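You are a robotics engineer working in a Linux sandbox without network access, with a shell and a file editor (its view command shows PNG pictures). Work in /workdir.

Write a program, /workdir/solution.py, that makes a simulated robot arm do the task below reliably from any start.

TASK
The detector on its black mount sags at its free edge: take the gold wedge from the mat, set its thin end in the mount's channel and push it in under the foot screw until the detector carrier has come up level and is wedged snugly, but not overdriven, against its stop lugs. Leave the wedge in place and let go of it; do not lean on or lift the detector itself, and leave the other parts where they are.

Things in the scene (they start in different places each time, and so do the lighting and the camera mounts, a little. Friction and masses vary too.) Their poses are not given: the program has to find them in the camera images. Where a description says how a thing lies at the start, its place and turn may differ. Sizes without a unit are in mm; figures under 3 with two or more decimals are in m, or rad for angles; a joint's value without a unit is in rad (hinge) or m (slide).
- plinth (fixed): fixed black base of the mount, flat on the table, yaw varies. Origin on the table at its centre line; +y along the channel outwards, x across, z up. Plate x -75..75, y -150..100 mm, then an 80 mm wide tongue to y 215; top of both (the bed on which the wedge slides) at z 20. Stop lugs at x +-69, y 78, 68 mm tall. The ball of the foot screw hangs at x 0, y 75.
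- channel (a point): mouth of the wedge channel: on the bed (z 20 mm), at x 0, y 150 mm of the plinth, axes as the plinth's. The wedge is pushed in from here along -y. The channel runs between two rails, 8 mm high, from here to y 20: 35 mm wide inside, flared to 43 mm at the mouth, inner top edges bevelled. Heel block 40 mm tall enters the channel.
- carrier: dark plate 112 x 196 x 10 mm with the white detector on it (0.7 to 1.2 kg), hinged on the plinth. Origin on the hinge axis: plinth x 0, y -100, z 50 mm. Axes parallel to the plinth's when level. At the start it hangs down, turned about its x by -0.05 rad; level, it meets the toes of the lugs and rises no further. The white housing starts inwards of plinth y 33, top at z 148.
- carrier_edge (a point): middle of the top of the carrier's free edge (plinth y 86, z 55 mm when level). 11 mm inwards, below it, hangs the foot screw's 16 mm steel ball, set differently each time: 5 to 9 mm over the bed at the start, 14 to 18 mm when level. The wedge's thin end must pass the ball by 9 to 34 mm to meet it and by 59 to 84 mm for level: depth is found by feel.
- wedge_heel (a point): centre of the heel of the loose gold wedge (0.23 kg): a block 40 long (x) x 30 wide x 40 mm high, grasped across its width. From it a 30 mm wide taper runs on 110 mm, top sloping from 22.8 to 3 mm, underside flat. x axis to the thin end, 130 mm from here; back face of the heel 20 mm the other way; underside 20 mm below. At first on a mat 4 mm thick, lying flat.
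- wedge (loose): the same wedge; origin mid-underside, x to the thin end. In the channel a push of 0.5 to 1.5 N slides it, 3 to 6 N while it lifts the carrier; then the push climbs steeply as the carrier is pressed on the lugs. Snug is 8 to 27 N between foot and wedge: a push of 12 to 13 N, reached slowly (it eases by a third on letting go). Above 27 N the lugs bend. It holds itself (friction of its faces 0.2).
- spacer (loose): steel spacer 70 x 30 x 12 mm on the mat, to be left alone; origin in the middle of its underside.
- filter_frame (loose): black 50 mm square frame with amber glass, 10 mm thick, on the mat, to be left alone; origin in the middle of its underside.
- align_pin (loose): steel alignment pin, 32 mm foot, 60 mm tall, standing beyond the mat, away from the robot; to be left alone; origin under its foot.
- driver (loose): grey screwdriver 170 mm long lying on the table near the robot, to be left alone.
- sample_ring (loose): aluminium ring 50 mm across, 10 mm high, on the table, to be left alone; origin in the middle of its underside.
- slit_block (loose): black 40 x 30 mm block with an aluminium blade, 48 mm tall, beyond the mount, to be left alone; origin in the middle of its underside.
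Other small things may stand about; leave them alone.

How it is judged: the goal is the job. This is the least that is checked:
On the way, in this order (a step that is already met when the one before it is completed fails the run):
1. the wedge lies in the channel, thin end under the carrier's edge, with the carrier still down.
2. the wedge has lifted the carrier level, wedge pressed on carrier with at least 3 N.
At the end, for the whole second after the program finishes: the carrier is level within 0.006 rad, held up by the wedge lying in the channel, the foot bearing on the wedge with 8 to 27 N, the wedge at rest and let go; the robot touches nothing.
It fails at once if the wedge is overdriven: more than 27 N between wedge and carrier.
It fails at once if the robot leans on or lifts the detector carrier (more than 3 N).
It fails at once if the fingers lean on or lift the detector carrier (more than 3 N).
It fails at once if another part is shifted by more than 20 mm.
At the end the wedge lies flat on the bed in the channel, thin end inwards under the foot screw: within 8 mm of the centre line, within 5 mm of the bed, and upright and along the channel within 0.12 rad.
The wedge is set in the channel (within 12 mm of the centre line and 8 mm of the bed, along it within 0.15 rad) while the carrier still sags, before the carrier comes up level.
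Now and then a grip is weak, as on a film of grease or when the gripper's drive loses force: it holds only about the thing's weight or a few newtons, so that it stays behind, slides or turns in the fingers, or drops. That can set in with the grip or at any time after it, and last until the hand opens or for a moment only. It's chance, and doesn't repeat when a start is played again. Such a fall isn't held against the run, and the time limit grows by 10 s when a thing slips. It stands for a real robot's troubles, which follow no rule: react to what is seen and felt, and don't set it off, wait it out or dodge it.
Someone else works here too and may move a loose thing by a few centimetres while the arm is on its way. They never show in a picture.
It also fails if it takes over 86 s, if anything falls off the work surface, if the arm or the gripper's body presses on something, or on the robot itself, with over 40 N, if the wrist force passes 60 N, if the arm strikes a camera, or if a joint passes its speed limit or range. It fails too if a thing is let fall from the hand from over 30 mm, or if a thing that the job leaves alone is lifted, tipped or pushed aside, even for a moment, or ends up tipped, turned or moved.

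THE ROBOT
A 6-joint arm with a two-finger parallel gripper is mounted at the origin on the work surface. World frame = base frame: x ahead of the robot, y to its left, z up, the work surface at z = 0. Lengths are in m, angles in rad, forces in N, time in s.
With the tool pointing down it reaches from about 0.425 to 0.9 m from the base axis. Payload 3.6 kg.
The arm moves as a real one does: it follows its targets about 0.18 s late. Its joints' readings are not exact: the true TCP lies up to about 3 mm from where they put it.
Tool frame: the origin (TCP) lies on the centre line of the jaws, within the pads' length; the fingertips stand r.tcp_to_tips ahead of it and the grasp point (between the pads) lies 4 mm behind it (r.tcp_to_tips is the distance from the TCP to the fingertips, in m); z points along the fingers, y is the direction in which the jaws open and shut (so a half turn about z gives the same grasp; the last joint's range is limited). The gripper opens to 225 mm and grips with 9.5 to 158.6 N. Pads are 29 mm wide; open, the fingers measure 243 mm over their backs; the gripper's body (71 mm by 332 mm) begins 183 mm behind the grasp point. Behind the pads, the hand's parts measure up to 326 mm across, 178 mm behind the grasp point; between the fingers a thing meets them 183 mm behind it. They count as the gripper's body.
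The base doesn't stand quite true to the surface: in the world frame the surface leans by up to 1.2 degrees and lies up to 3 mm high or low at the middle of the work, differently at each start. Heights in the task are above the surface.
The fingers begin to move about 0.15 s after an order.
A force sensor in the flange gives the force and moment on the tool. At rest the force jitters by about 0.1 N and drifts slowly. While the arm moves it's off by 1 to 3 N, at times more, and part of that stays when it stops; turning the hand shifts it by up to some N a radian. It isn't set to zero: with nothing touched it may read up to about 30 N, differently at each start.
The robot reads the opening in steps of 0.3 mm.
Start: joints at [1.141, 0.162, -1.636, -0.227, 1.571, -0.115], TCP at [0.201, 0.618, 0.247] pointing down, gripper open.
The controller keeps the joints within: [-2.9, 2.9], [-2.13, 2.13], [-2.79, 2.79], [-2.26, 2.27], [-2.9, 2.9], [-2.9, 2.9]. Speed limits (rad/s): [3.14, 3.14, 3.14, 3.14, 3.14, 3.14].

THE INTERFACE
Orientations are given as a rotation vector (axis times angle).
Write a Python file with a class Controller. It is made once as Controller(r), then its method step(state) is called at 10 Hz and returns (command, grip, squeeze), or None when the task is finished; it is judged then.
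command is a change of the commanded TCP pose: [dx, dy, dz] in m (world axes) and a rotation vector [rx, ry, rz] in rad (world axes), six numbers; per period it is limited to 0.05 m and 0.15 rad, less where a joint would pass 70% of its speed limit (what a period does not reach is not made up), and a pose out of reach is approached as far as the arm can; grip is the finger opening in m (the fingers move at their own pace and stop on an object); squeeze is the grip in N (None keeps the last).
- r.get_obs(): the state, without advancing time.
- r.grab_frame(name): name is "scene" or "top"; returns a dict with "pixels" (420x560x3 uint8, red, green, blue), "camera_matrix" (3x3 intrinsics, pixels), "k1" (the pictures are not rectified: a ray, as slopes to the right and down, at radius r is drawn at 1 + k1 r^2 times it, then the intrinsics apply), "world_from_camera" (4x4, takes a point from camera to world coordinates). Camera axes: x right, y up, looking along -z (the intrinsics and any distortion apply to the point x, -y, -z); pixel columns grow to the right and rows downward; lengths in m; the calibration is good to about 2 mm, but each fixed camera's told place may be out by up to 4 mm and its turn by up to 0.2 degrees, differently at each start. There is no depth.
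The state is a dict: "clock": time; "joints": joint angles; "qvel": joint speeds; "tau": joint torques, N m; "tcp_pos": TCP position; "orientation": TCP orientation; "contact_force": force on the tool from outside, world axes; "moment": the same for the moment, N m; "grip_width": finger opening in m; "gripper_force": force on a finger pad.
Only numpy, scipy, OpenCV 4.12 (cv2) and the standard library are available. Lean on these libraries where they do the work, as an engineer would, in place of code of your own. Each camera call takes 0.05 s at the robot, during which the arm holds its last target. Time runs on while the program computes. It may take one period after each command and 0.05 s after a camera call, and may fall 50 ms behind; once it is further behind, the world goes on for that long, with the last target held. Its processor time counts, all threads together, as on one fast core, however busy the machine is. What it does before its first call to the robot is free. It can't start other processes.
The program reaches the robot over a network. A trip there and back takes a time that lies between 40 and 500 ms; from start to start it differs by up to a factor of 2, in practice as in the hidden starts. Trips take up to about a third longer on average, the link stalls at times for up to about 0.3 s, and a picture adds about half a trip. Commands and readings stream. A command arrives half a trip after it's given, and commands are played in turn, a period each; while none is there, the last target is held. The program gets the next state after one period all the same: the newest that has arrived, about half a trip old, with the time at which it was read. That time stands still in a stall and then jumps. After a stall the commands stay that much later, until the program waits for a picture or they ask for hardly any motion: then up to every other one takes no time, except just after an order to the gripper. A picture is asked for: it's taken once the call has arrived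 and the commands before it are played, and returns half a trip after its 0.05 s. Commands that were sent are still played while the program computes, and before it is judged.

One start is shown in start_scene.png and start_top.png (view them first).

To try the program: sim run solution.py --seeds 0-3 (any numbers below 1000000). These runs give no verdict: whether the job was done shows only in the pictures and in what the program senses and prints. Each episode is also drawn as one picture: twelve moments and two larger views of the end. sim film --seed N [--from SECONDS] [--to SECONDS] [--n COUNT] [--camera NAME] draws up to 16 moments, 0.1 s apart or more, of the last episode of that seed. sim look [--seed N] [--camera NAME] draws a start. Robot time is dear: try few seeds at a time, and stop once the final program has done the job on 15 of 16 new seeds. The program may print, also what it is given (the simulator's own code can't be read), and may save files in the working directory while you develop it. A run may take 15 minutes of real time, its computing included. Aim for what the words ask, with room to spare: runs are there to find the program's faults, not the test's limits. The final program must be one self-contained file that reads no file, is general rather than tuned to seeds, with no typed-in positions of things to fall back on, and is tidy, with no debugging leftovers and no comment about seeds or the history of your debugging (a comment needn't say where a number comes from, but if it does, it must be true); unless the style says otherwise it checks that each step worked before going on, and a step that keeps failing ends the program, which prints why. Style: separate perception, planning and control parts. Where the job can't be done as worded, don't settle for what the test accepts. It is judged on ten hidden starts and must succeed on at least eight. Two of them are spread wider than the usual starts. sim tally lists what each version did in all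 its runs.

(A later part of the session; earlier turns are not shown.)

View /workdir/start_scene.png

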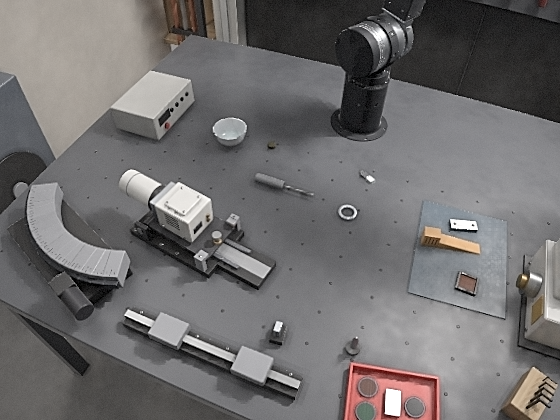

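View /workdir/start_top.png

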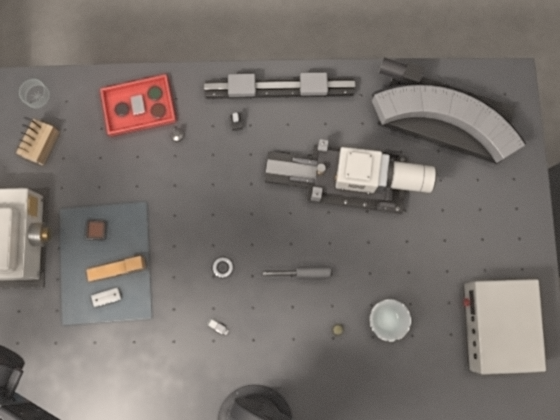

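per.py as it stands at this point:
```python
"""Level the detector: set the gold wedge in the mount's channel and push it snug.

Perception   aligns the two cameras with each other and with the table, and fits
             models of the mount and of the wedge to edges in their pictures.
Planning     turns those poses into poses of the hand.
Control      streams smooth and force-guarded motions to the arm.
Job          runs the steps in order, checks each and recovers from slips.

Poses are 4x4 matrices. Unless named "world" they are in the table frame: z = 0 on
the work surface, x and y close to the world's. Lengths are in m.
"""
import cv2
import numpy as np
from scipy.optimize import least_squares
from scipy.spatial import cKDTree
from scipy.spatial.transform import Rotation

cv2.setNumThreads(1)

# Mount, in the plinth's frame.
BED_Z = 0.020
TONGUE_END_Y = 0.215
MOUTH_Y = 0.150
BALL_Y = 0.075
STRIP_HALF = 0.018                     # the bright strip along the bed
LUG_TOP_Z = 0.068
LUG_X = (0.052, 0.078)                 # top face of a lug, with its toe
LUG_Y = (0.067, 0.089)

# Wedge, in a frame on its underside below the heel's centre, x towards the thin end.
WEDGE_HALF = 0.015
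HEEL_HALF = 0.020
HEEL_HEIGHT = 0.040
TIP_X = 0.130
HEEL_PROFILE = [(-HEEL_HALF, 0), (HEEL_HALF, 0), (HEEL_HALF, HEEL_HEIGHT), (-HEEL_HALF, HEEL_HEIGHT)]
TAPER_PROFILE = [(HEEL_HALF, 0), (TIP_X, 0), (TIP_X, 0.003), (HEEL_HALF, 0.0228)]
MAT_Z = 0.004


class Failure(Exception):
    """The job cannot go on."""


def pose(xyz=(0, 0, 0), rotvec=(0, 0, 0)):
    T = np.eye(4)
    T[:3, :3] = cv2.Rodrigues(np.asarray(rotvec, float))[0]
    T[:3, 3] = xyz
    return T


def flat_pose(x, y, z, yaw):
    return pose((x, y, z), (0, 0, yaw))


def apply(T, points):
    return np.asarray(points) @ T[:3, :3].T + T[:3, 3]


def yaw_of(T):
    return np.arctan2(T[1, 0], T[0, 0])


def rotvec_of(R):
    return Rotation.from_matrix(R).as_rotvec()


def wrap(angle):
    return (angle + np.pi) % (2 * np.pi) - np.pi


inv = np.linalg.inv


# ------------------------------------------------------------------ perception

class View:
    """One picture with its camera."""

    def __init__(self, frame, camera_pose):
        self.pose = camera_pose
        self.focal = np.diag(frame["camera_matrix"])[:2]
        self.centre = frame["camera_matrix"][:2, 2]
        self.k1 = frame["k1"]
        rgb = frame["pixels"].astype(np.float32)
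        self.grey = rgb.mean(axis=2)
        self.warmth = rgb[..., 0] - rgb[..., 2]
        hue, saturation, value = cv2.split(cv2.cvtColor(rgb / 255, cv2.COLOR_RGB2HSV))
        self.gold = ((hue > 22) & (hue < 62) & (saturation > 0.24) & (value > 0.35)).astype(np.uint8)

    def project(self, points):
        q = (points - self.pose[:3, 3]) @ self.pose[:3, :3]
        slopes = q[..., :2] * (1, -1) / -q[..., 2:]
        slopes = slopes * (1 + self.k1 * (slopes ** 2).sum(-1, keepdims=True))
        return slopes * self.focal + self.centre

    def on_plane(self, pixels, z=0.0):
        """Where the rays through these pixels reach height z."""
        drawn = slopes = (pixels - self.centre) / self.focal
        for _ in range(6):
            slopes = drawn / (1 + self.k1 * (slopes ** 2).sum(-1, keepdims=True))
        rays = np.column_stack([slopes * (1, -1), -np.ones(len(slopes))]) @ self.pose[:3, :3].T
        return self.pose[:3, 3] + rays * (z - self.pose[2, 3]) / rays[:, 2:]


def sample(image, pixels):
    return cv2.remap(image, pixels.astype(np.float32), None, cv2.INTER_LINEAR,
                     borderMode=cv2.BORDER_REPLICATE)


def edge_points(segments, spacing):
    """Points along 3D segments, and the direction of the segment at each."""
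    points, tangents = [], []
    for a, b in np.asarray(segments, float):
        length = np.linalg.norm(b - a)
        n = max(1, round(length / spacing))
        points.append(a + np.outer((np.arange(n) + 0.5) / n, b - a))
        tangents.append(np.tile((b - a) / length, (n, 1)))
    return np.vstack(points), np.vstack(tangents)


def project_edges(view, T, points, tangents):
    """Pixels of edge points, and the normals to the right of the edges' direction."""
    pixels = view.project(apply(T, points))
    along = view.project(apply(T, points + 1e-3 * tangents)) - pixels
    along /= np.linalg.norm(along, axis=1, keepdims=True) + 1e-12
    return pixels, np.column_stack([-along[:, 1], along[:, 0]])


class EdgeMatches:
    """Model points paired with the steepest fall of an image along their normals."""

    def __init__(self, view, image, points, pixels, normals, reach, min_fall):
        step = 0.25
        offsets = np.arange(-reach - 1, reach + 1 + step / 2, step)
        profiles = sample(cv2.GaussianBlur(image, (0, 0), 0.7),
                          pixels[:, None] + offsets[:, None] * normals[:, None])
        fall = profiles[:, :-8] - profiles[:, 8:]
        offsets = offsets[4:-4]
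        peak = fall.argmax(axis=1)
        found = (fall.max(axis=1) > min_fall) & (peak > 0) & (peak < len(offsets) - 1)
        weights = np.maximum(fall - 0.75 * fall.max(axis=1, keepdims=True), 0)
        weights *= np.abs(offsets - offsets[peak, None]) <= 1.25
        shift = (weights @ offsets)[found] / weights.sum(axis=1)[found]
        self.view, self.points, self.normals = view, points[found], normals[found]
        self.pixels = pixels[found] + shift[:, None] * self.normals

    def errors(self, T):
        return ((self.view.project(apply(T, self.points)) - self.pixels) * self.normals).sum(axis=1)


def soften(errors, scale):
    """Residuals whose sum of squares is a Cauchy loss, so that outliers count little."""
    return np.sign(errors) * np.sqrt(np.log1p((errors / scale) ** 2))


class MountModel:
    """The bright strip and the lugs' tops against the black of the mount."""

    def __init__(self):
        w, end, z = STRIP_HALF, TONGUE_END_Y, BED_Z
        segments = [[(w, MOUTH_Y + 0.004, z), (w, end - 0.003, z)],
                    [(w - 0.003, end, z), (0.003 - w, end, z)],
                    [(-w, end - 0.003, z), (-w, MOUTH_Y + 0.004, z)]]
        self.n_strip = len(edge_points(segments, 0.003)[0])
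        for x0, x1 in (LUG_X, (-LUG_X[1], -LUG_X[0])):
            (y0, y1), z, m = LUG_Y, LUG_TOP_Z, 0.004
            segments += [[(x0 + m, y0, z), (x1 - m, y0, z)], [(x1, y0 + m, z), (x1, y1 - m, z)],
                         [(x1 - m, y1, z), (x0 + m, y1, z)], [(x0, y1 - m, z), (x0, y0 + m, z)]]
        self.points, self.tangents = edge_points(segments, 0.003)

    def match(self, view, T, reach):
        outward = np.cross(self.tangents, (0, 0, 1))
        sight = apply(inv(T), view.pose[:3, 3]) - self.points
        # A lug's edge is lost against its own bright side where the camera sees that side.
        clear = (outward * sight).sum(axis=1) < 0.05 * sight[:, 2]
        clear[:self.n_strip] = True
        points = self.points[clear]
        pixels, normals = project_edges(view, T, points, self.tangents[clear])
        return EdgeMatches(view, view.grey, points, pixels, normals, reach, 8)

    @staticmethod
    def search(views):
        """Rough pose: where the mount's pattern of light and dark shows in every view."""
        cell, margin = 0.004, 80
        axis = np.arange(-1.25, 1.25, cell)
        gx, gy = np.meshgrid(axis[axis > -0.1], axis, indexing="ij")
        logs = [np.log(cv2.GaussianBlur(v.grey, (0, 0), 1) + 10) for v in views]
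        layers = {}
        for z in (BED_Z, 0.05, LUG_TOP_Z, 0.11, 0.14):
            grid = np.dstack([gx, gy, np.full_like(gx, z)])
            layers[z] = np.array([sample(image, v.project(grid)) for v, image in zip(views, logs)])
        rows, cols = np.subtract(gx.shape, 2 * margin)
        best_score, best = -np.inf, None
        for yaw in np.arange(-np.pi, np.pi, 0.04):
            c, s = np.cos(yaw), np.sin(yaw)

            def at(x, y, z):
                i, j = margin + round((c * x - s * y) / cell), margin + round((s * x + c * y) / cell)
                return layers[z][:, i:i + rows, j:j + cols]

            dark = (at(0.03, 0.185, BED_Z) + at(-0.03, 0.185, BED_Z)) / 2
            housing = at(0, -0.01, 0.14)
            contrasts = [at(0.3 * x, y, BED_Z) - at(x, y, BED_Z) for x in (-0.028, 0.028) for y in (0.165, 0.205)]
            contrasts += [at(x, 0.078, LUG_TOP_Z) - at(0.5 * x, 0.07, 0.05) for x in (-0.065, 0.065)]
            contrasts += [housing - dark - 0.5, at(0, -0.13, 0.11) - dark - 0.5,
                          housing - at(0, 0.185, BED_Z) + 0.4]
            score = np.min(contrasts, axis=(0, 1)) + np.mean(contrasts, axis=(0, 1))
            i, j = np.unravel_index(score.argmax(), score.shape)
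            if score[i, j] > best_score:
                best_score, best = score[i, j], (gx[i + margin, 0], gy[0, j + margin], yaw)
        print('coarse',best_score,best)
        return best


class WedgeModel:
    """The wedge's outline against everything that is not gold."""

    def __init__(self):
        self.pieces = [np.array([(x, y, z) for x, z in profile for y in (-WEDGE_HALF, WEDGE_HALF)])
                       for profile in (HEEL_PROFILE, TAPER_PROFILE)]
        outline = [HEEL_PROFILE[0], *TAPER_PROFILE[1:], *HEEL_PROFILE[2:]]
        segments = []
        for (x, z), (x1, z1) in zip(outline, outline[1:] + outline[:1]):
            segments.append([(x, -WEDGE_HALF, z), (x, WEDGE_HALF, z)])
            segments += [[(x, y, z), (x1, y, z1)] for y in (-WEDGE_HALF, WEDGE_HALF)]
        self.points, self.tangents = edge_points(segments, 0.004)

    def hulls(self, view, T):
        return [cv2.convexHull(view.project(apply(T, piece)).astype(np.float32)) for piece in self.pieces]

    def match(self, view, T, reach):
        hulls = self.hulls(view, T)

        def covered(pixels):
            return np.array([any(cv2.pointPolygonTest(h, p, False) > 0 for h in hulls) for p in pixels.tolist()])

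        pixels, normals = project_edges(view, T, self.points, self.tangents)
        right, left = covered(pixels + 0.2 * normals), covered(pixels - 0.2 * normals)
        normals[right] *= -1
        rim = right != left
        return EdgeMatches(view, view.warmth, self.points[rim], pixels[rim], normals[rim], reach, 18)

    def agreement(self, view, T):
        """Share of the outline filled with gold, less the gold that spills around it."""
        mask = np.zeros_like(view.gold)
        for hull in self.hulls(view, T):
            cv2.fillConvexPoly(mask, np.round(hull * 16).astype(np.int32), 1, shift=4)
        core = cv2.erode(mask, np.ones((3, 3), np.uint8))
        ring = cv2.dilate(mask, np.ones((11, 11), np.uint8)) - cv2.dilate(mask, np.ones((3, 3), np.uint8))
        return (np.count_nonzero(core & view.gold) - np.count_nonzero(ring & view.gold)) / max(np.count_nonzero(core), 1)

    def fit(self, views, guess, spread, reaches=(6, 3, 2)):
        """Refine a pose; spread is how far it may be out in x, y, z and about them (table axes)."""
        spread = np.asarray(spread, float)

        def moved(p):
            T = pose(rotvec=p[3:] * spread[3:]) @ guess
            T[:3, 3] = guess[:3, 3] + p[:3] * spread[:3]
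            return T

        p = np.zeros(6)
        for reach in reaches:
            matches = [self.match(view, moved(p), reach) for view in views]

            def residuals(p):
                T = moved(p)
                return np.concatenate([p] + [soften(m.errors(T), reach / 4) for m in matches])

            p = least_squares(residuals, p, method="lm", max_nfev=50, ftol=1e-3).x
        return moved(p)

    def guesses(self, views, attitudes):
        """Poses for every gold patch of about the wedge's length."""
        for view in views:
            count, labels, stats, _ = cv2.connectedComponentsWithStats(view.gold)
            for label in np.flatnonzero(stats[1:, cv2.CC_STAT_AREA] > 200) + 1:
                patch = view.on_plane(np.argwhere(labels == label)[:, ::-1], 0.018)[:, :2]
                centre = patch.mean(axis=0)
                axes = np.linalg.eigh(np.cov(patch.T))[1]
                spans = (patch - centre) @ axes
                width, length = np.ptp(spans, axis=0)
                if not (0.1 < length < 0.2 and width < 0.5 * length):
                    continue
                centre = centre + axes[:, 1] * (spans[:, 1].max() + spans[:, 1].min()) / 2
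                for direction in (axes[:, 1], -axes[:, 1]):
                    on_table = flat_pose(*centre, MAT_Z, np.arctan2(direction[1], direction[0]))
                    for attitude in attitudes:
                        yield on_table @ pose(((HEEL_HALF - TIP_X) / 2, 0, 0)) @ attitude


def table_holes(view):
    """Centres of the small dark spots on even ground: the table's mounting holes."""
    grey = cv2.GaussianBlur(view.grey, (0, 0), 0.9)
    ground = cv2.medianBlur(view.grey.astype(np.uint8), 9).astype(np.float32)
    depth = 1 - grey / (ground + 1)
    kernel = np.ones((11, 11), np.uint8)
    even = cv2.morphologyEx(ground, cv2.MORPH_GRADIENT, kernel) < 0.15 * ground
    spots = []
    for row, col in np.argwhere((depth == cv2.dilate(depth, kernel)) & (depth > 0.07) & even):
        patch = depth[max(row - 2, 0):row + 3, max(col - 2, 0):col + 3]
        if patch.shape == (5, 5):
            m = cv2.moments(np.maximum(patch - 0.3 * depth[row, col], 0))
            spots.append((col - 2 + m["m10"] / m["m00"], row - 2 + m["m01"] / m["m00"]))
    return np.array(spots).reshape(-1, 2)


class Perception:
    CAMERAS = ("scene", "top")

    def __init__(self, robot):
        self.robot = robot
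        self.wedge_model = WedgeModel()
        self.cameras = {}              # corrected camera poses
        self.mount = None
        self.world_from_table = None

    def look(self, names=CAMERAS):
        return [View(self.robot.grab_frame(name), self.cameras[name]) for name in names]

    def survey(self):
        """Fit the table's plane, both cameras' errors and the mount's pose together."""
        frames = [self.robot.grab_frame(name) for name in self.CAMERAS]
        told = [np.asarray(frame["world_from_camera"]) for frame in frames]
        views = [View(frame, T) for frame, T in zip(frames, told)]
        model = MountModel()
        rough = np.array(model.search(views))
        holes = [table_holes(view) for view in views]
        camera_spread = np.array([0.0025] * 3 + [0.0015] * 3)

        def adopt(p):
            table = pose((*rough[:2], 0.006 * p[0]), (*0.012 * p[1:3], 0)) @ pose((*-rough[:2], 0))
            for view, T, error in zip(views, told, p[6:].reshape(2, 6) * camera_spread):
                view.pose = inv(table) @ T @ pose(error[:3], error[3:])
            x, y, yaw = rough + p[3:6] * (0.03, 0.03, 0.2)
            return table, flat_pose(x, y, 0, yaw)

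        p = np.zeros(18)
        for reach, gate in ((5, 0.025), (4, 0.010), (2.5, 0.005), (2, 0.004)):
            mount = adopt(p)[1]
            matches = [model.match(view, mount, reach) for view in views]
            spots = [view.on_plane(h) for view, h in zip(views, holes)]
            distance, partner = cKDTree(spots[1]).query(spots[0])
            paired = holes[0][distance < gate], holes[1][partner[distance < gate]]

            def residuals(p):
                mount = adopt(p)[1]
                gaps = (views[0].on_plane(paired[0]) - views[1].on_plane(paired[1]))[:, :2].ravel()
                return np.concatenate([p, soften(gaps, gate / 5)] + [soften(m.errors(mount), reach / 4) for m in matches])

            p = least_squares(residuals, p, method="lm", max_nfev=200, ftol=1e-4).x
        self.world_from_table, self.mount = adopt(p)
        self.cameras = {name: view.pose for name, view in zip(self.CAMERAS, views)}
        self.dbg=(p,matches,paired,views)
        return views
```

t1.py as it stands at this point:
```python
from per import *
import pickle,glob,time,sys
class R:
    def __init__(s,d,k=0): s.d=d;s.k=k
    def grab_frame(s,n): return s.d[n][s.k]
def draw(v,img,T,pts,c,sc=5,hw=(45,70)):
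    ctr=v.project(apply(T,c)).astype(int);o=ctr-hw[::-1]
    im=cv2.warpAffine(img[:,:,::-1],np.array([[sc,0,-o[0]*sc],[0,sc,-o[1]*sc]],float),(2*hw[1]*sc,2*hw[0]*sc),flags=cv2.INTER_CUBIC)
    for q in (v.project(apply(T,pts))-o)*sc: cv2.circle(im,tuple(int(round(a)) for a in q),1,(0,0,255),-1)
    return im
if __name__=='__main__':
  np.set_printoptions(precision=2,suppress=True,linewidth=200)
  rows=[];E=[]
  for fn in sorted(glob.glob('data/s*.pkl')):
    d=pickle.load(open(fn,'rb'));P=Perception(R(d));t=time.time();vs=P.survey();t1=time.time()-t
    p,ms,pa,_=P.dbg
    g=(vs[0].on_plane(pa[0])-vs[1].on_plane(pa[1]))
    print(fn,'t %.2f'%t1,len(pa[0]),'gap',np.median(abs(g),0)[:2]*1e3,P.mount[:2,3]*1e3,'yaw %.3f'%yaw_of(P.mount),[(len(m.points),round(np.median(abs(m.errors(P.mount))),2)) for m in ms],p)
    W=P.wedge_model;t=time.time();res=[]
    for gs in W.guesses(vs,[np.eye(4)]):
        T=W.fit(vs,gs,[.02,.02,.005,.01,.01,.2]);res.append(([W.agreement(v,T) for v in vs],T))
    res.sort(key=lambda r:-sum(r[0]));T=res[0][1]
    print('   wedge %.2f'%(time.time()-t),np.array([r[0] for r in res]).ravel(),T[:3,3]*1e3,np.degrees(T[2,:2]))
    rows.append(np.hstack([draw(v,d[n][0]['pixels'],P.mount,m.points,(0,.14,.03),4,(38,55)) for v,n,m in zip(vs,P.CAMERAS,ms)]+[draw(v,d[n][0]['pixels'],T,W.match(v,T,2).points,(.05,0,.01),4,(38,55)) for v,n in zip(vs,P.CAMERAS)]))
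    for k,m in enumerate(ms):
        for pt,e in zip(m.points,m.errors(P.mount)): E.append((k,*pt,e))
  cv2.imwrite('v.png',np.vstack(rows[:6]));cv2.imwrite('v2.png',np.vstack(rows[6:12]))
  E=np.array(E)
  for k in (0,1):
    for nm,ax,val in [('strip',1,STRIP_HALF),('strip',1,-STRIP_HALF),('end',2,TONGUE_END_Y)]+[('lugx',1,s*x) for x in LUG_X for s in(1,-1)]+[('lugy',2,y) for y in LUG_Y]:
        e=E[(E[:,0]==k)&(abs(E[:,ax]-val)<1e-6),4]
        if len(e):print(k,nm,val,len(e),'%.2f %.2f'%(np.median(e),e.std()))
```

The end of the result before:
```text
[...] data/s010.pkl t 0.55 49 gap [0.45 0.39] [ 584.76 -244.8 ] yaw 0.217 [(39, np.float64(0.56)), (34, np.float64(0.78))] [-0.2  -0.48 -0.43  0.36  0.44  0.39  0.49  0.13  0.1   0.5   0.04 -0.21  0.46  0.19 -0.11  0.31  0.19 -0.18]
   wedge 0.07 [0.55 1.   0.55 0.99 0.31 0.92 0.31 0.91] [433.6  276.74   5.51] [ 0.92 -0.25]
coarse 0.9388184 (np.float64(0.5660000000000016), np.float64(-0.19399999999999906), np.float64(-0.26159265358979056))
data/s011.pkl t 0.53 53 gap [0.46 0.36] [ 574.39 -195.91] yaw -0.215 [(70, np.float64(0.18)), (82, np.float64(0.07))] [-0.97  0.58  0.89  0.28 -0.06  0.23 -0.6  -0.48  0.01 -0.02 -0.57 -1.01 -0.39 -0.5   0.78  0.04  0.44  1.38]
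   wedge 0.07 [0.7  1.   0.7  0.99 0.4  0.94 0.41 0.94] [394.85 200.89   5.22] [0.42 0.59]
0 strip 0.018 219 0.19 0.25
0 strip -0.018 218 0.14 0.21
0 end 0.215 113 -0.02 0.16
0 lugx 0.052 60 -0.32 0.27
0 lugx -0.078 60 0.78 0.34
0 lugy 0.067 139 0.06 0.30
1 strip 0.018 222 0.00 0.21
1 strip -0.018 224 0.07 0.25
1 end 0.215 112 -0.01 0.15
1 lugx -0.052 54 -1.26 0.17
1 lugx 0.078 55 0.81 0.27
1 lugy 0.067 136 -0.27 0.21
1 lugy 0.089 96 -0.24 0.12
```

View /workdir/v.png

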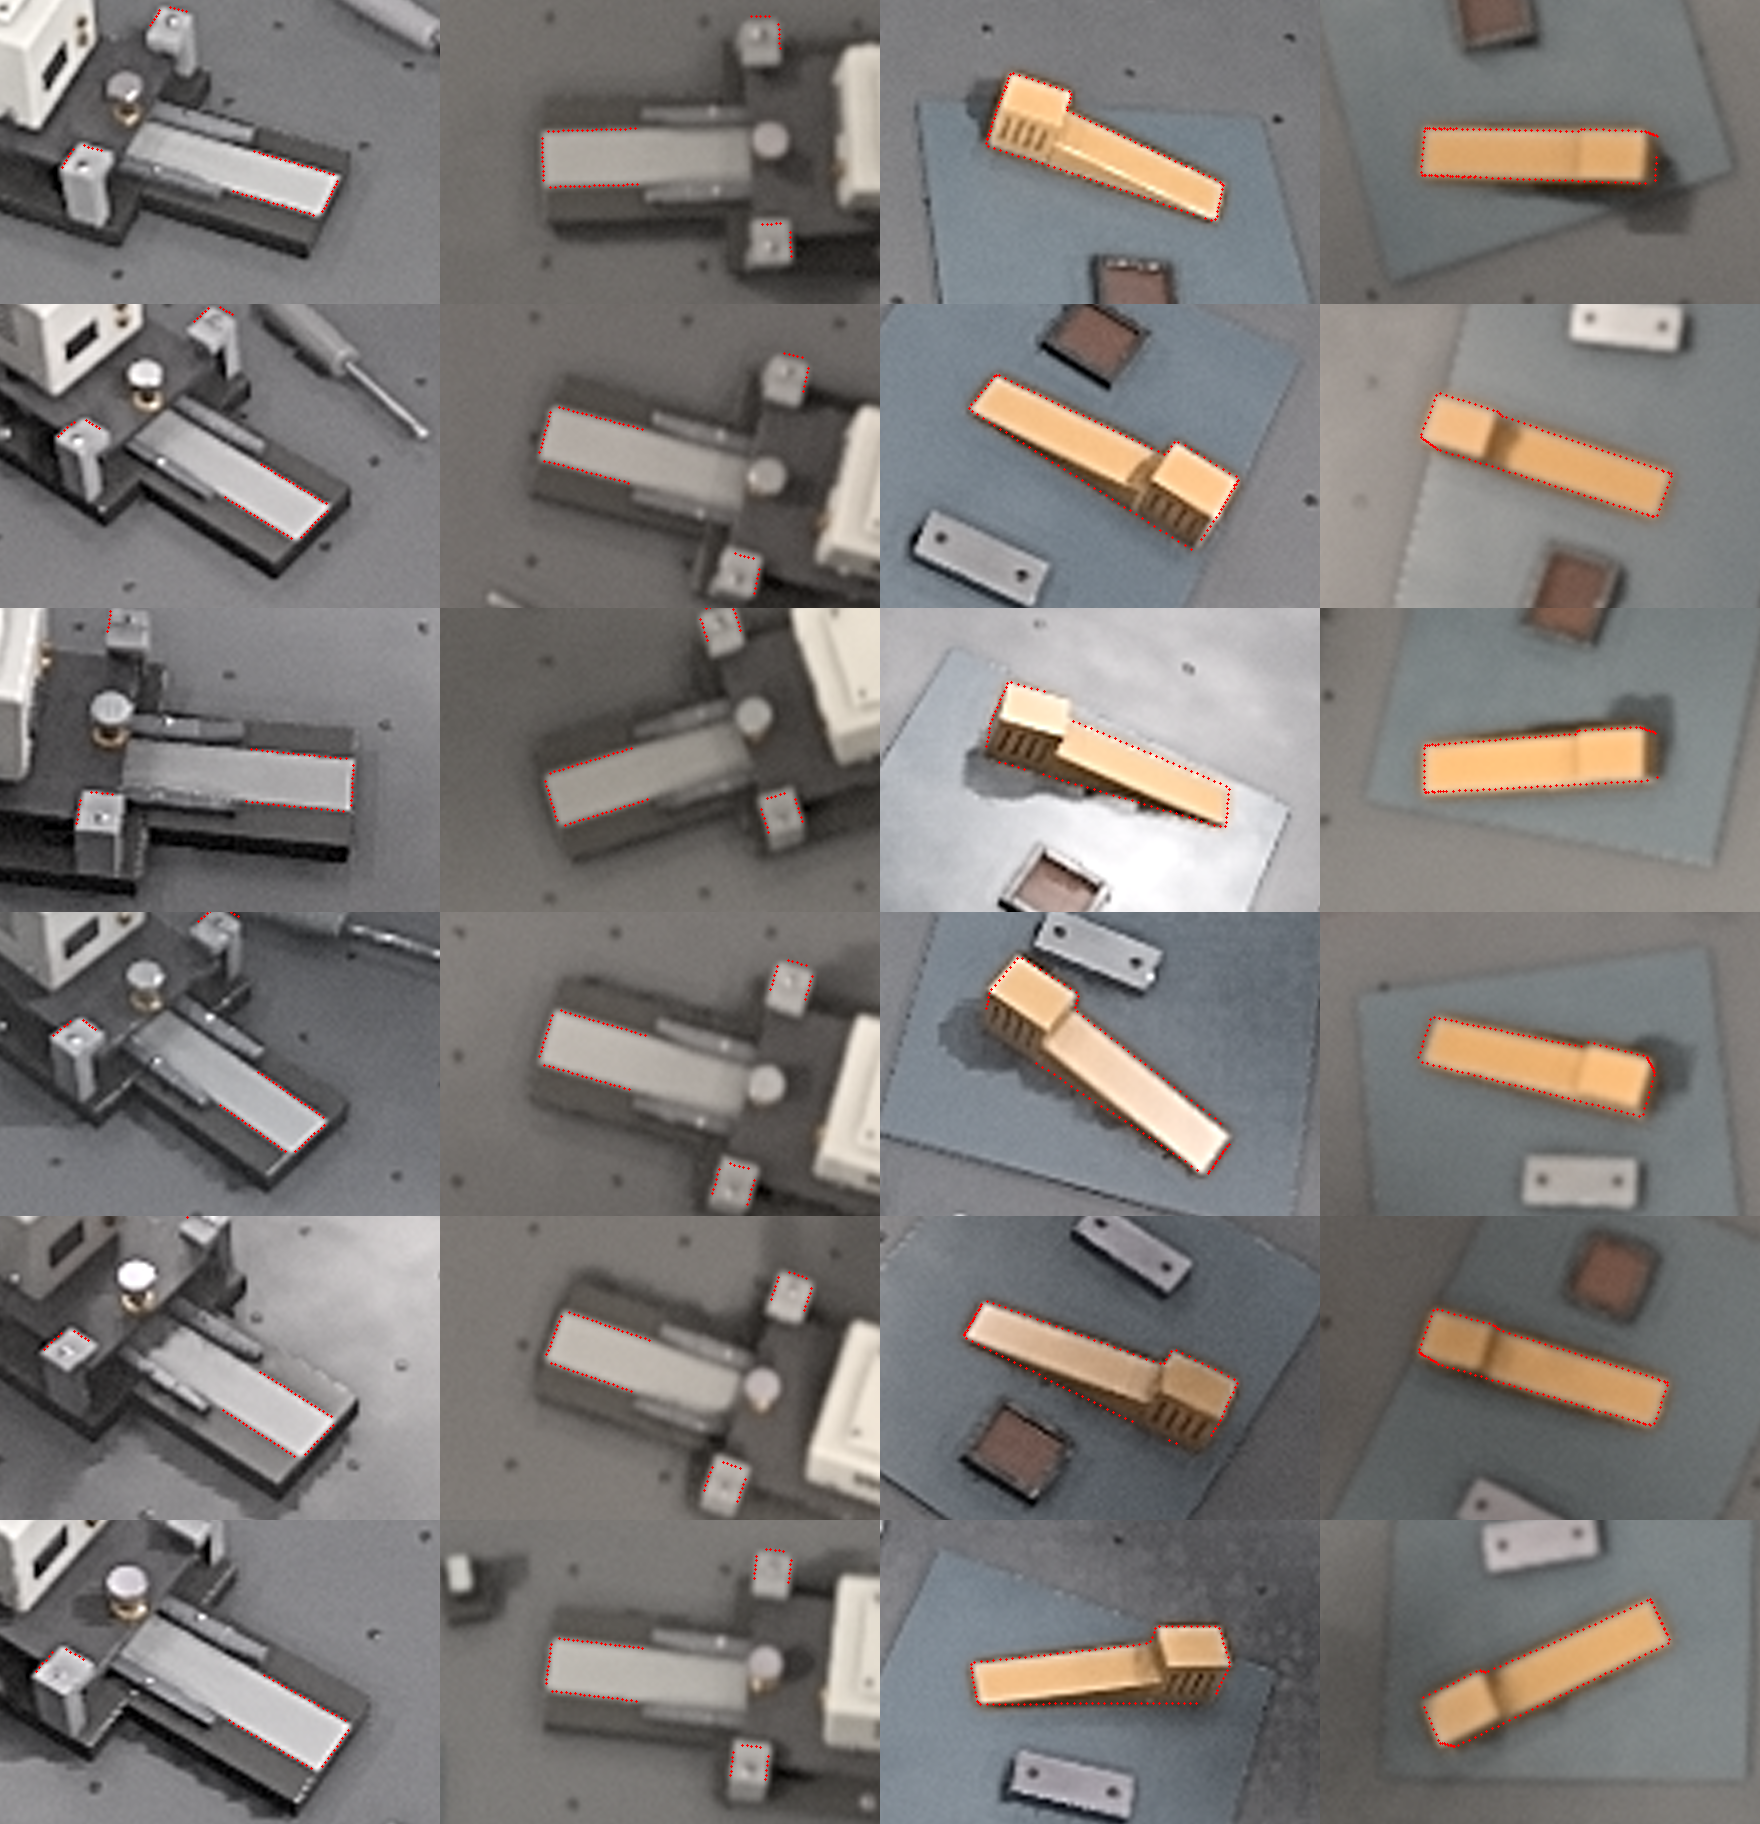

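```bash
cd /workdir; python3 - <<'E'
s=open('per.py').read()
s=s.replace("LUG_X = (0.052, 0.078) ","LUG_X = (0.050, 0.076) ").replace("(0.067, 0.089)","(0.0665, 0.0895)")
s=s.replace("self.warmth = rgb[..., 0] - rgb[..., 2]","self.warmth = (rgb[..., 0] - rgb[..., 2]) / (rgb[..., 0] + rgb[..., 2] + 20)")
s=s.replace("reach, 18)","reach, 0.06)").replace("(saturation > 0.24) & (value > 0.35)","(saturation > 0.25) & (value > 0.18)")
a=s.index("    def survey");
s=s[:a]+'''    def survey(self):
        """Find the table's plane and the cameras' errors from the table's holes, then the mount."""
        frames = [self.robot.grab_frame(name) for name in self.CAMERAS]
        told = [np.asarray(frame["world_from_camera"]) for frame in frames]
        views = [View(frame, T) for frame, T in zip(frames, told)]
        self.world_from_table = align_on_table(views)
        self.cameras = {name: view.pose for name, view in zip(self.CAMERAS, views)}
        self.mount = MountModel().locate(views)
        return views
'''
s=s.replace('''class Perception:''','''def align_on_table(views):
    """Move two views from the world into the table frame so that they agree on its holes.

    Returns the table's pose in the world."""
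    told = [view.pose for view in views]
    holes = [table_holes(view) for view in views]
    middle = np.median(views[0].on_plane(holes[0]), axis=0)
    camera_spread = np.array([0.0025] * 3 + [0.0015] * 3)

    def adopt(p):
        table = pose(middle + (0, 0, 0.003 * p[0]), (*0.012 * p[1:3], 0)) @ pose(-middle)
        for view, T, error in zip(views, told, p[3:].reshape(2, 6) * camera_spread):
            view.pose = inv(table) @ T @ pose(error[:3], error[3:])
        return table

    p = np.zeros(15)
    for gate in (0.025, 0.010, 0.003):
        adopt(p)
        distance, partner = cKDTree(views[1].on_plane(holes[1])).query(views[0].on_plane(holes[0]))
        first, second = holes[0][distance < gate], holes[1][partner[distance < gate]]

        def residuals(p):
            adopt(p)
            gaps = views[0].on_plane(first) - views[1].on_plane(second)
            return np.concatenate([p, soften(gaps[:, :2].ravel(), gate / 4)])

        p = least_squares(residuals, p, ftol=1e-4).x
    print('holes',len(first),p)
    return adopt(p)


class Perception:''')
s=s.replace('''    @staticmethod
    def search(views):''','''    def locate(self, views):
        p = np.array(self.search(views))
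        for reach in (6, 4, 2.5, 2):
            matches = [self.match(view, flat_pose(p[0], p[1], 0, p[2]), reach) for view in views]

            def residuals(p):
                T = flat_pose(p[0], p[1], 0, p[2])
                return np.concatenate([soften(m.errors(T), reach / 4) for m in matches])

            p = least_squares(residuals, p, x_scale=(0.01, 0.01, 0.1)).x
        T = flat_pose(p[0], p[1], 0, p[2])
        self.ms=matches
        return T

    @staticmethod
    def search(views):''')
s=s.replace('method="lm", max_nfev=50, ftol=1e-3','ftol=1e-3')
open('per.py','w').write(s)
t=open('t1.py').read()
t=t.replace("p,ms,pa,_=P.dbg","ms=[MountModel().match(v,P.mount,2) for v in vs]").replace("    g=(vs[0].on_plane(pa[0])-vs[1].on_plane(pa[1]))\n","").replace("len(pa[0]),'gap',np.median(abs(g),0)[:2]*1e3,","").replace("for m in ms],p)","for m in ms])")
open('t1.py','w').write(t)
E
OMP_NUM_THREADS=1 python3 t1.py | sed 's/np.float64//g'
```

View /workdir/v2.png

```text
holes 53 [-0.35  0.38 -1.7  -0.44  0.6   0.6   1.19 -0.37 -0.32 -0.44 -0.18 -0.53  0.46  0.51  0.64]
coarse 0.9770781 ((0.5220000000000016), (-0.30999999999999917), (0.09840734641020976))
data/s000.pkl t 0.55 [ 516.03 -311.07] yaw 0.056 [(70, (0.12)), (70, (0.16))]
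   wedge 0.09 [0.93 0.91 0.95 0.83 0.68 0.84 0.68 0.84] [367.54 243.14   7.38] [-0.35  0.9 ]
holes 53 [ 0.19  1.39 -0.45 -0.13  0.11  1.41  0.86  1.2  -0.66  0.19 -1.03 -1.14 -0.61  1.09 -0.44]
coarse 0.8603024 ((0.4660000000000015), (-0.30999999999999917), (-0.26159265358979056))
data/s001.pkl t 0.43 [ 470.7  -313.26] yaw -0.241 [(70, (0.13)), (70, (0.08))]
   wedge 0.07 [0.98 0.97 0.97 0.96 0.71 0.88 0.7  0.88] [563.42 326.07   7.46] [ 0.16 -0.67]
holes 51 [ 1.03  0.15  1.26  1.16 -1.14  0.28 -0.22  0.07 -0.26  1.49 -0.56 -0.24  0.31 -0.52 -0.42]
coarse 1.0413854 ((0.6260000000000017), (-0.11399999999999899), (0.21840734641020987))
data/s002.pkl t 0.44 [ 636.76 -107.51] yaw 0.272 [(70, (0.2)), (82, (0.06))]
   wedge 0.08 [0.75 0.86 0.75 0.86 0.69 0.76 0.69 0.76] [394.6  307.24  10.33] [-0.67  0.19]
holes 48 [ 1.54  1.17  0.04  0.12 -1.72 -0.01 -1.01  1.06 -0.61  0.67 -1.19  0.02 -0.71  0.3  -0.39]
coarse 0.9784008 ((0.4620000000000015), (-0.2579999999999991), (-0.3015926535897906))
data/s003.pkl t 0.66 [ 467.48 -261.83] yaw -0.289 [(70, (0.16)), (82, (0.09))]
   wedge 0.13 [0.53 0.94 0.49 0.89 0.32 0.83 0.35 0.61 0.18 0.44 0.03 0.28] [607.49 141.06   7.81] [0.17 0.41]
holes 48 [ 1.21 -0.08  0.77 -0.08 -1.48 -1.13 -0.94 -0.36 -1.77  0.04 -0.24  0.87  0.15  0.88  1.46]
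coarse 0.49503723 ((0.5380000000000016), (-0.2299999999999991), (-0.34159265358979063))
data/s004.pkl t 0.51 [ 548.6  -228.52] yaw -0.249 [(69, (0.21)), (82, (0.06))]
   wedge 0.08 [0.84 0.82 0.81 0.79 0.58 0.79 0.57 0.79] [510.01 394.51  11.72] [-0.18 -0.03]
holes 39 [ 0.37  1.57  0.04  0.17 -0.47 -0.44 -0.27 -0.74 -1.2   0.21  0.06  0.32  0.06  0.1   1.31]
coarse 0.8594191 ((0.6500000000000017), (-0.19399999999999906), (-0.1815926535897905))
data/s005.pkl t 0.52 [ 662.25 -197.79] yaw -0.126 [(70, (0.27)), (82, (0.12))]
   wedge 0.12 [0.93 0.95 0.93 0.95 0.64 0.83 0.64 0.83 0.24 0.41 0.13 0.25] [388.97 261.31  11.22] [ 0.03 -0.8 ]
holes 57 [ 1.01  0.24  0.88  0.36 -1.18 -0.44 -0.15  0.85 -0.63  0.58 -0.42  0.31  0.29  0.68 -0.38]
coarse 0.5762328 ((0.4340000000000015), (-0.16599999999999904), (-0.1815926535897905))
data/s006.pkl t 0.51 [ 444.96 -171.28] yaw -0.070 [(70, (0.19)), (82, (0.11))]
   wedge 0.08 [0.86 0.91 0.78 0.84 0.56 0.74 0.56 0.73] [434.12 414.     8.79] [ 0.19 -0.47]
holes 58 [ 0.38  1.3  -0.69  0.09 -0.4  -0.14 -0.25  1.55  0.25  0.15 -0.17  0.08 -0.53  0.46 -1.35]
coarse 0.7268096 ((0.5900000000000016), (-0.16199999999999903), (-0.10159265358979042))
data/s007.pkl t 0.47 [ 580.91 -159.67] yaw -0.164 [(70, (0.19)), (82, (0.12))]
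   wedge 0.08 [0.98 0.96 0.98 0.96 0.66 0.92 0.66 0.91] [381.8  301.92   4.46] [ 0.77 -0.49]
holes 51 [ 0.74 -0.29  0.96 -0.33 -0.61  0.71  0.16  0.47 -0.68  0.13 -1.1  -0.57 -0.49  0.74  0.2 ]
coarse 0.986508 ((0.5260000000000016), (-0.2339999999999991), (0.2584073464102099))
data/s008.pkl t 0.53 [ 529.08 -236.11] yaw 0.261 [(70, (0.11)), (70, (0.08))]
   wedge 0.12 [0.93 0.88 0.93 0.88 0.68 0.87 0.68 0.87 0.15 0.35 0.08 0.26] [435.47 270.9   11.64] [0.2  0.57]
holes 52 [-0.32 -0.08  0.43 -0.32  0.5   0.24 -0.   -0.3   0.62 -0.38  0.04 -0.25  0.02 -0.52  0.02]
coarse 0.8047979 ((0.49000000000000155), (-0.16199999999999903), (0.1384073464102098))
data/s009.pkl t 0.50 [ 499.07 -164.87] yaw 0.176 [(70, (0.24)), (82, (0.09))]
   wedge 0.09 [0.93 0.84 0.93 0.84 0.68 0.82 0.67 0.82] [402.85 168.72  13.72] [-0.62  0.21]
holes 47 [-0.69 -0.48 -0.35  0.57  0.83  0.26  1.04 -0.07 -0.12  0.3   0.64 -0.28  0.51  0.36 -0.21]
coarse 0.49449182 ((0.5060000000000016), (-0.15799999999999903), (-0.34159265358979063))
data/s010.pkl t 0.44 [ 510.61 -155.41] yaw -0.277 [(59, (0.52)), (82, (0.1))]
   wedge 0.12 [0.6  0.92 0.6  0.8  0.78 0.38 0.44 0.69 0.36 0.71 0.55 0.15] [431.33 273.76   8.48] [ 0.91 -0.69]
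holes 51 [ 0.5   0.58  0.87 -0.41 -0.5  -0.3   0.02 -0.36 -1.17 -0.29 -0.33  0.19  0.15  0.65  1.26]
coarse 0.9524658 ((0.5660000000000016), (-0.18999999999999906), (-0.26159265358979056))
data/s011.pkl t 0.51 [ 576.1  -195.99] yaw -0.209 [(70, (0.18)), (82, (0.08))]
   wedge 0.08 [0.72 0.86 0.71 0.86 0.49 0.8  0.49 0.79] [400.41 201.5   12.43] [-0.11  0.48]
0 strip 0.018 228 0.23 0.18
0 strip -0.018 228 0.13 0.17
0 end 0.215 120 0.09 0.15
0 lugx 0.05 60 0.20 0.13
0 lugx -0.076 55 0.08 0.22
0 lugy 0.0665 137 0.34 0.34
1 strip 0.018 228 0.04 0.07
1 strip -0.018 228 0.05 0.08
1 end 0.215 120 0.14 0.12
1 lugx -0.05 60 -0.27 0.13
1 lugx 0.076 60 0.32 0.27
1 lugy 0.0665 144 -0.09 0.16
1 lugy 0.0895 108 -0.04 0.15
```

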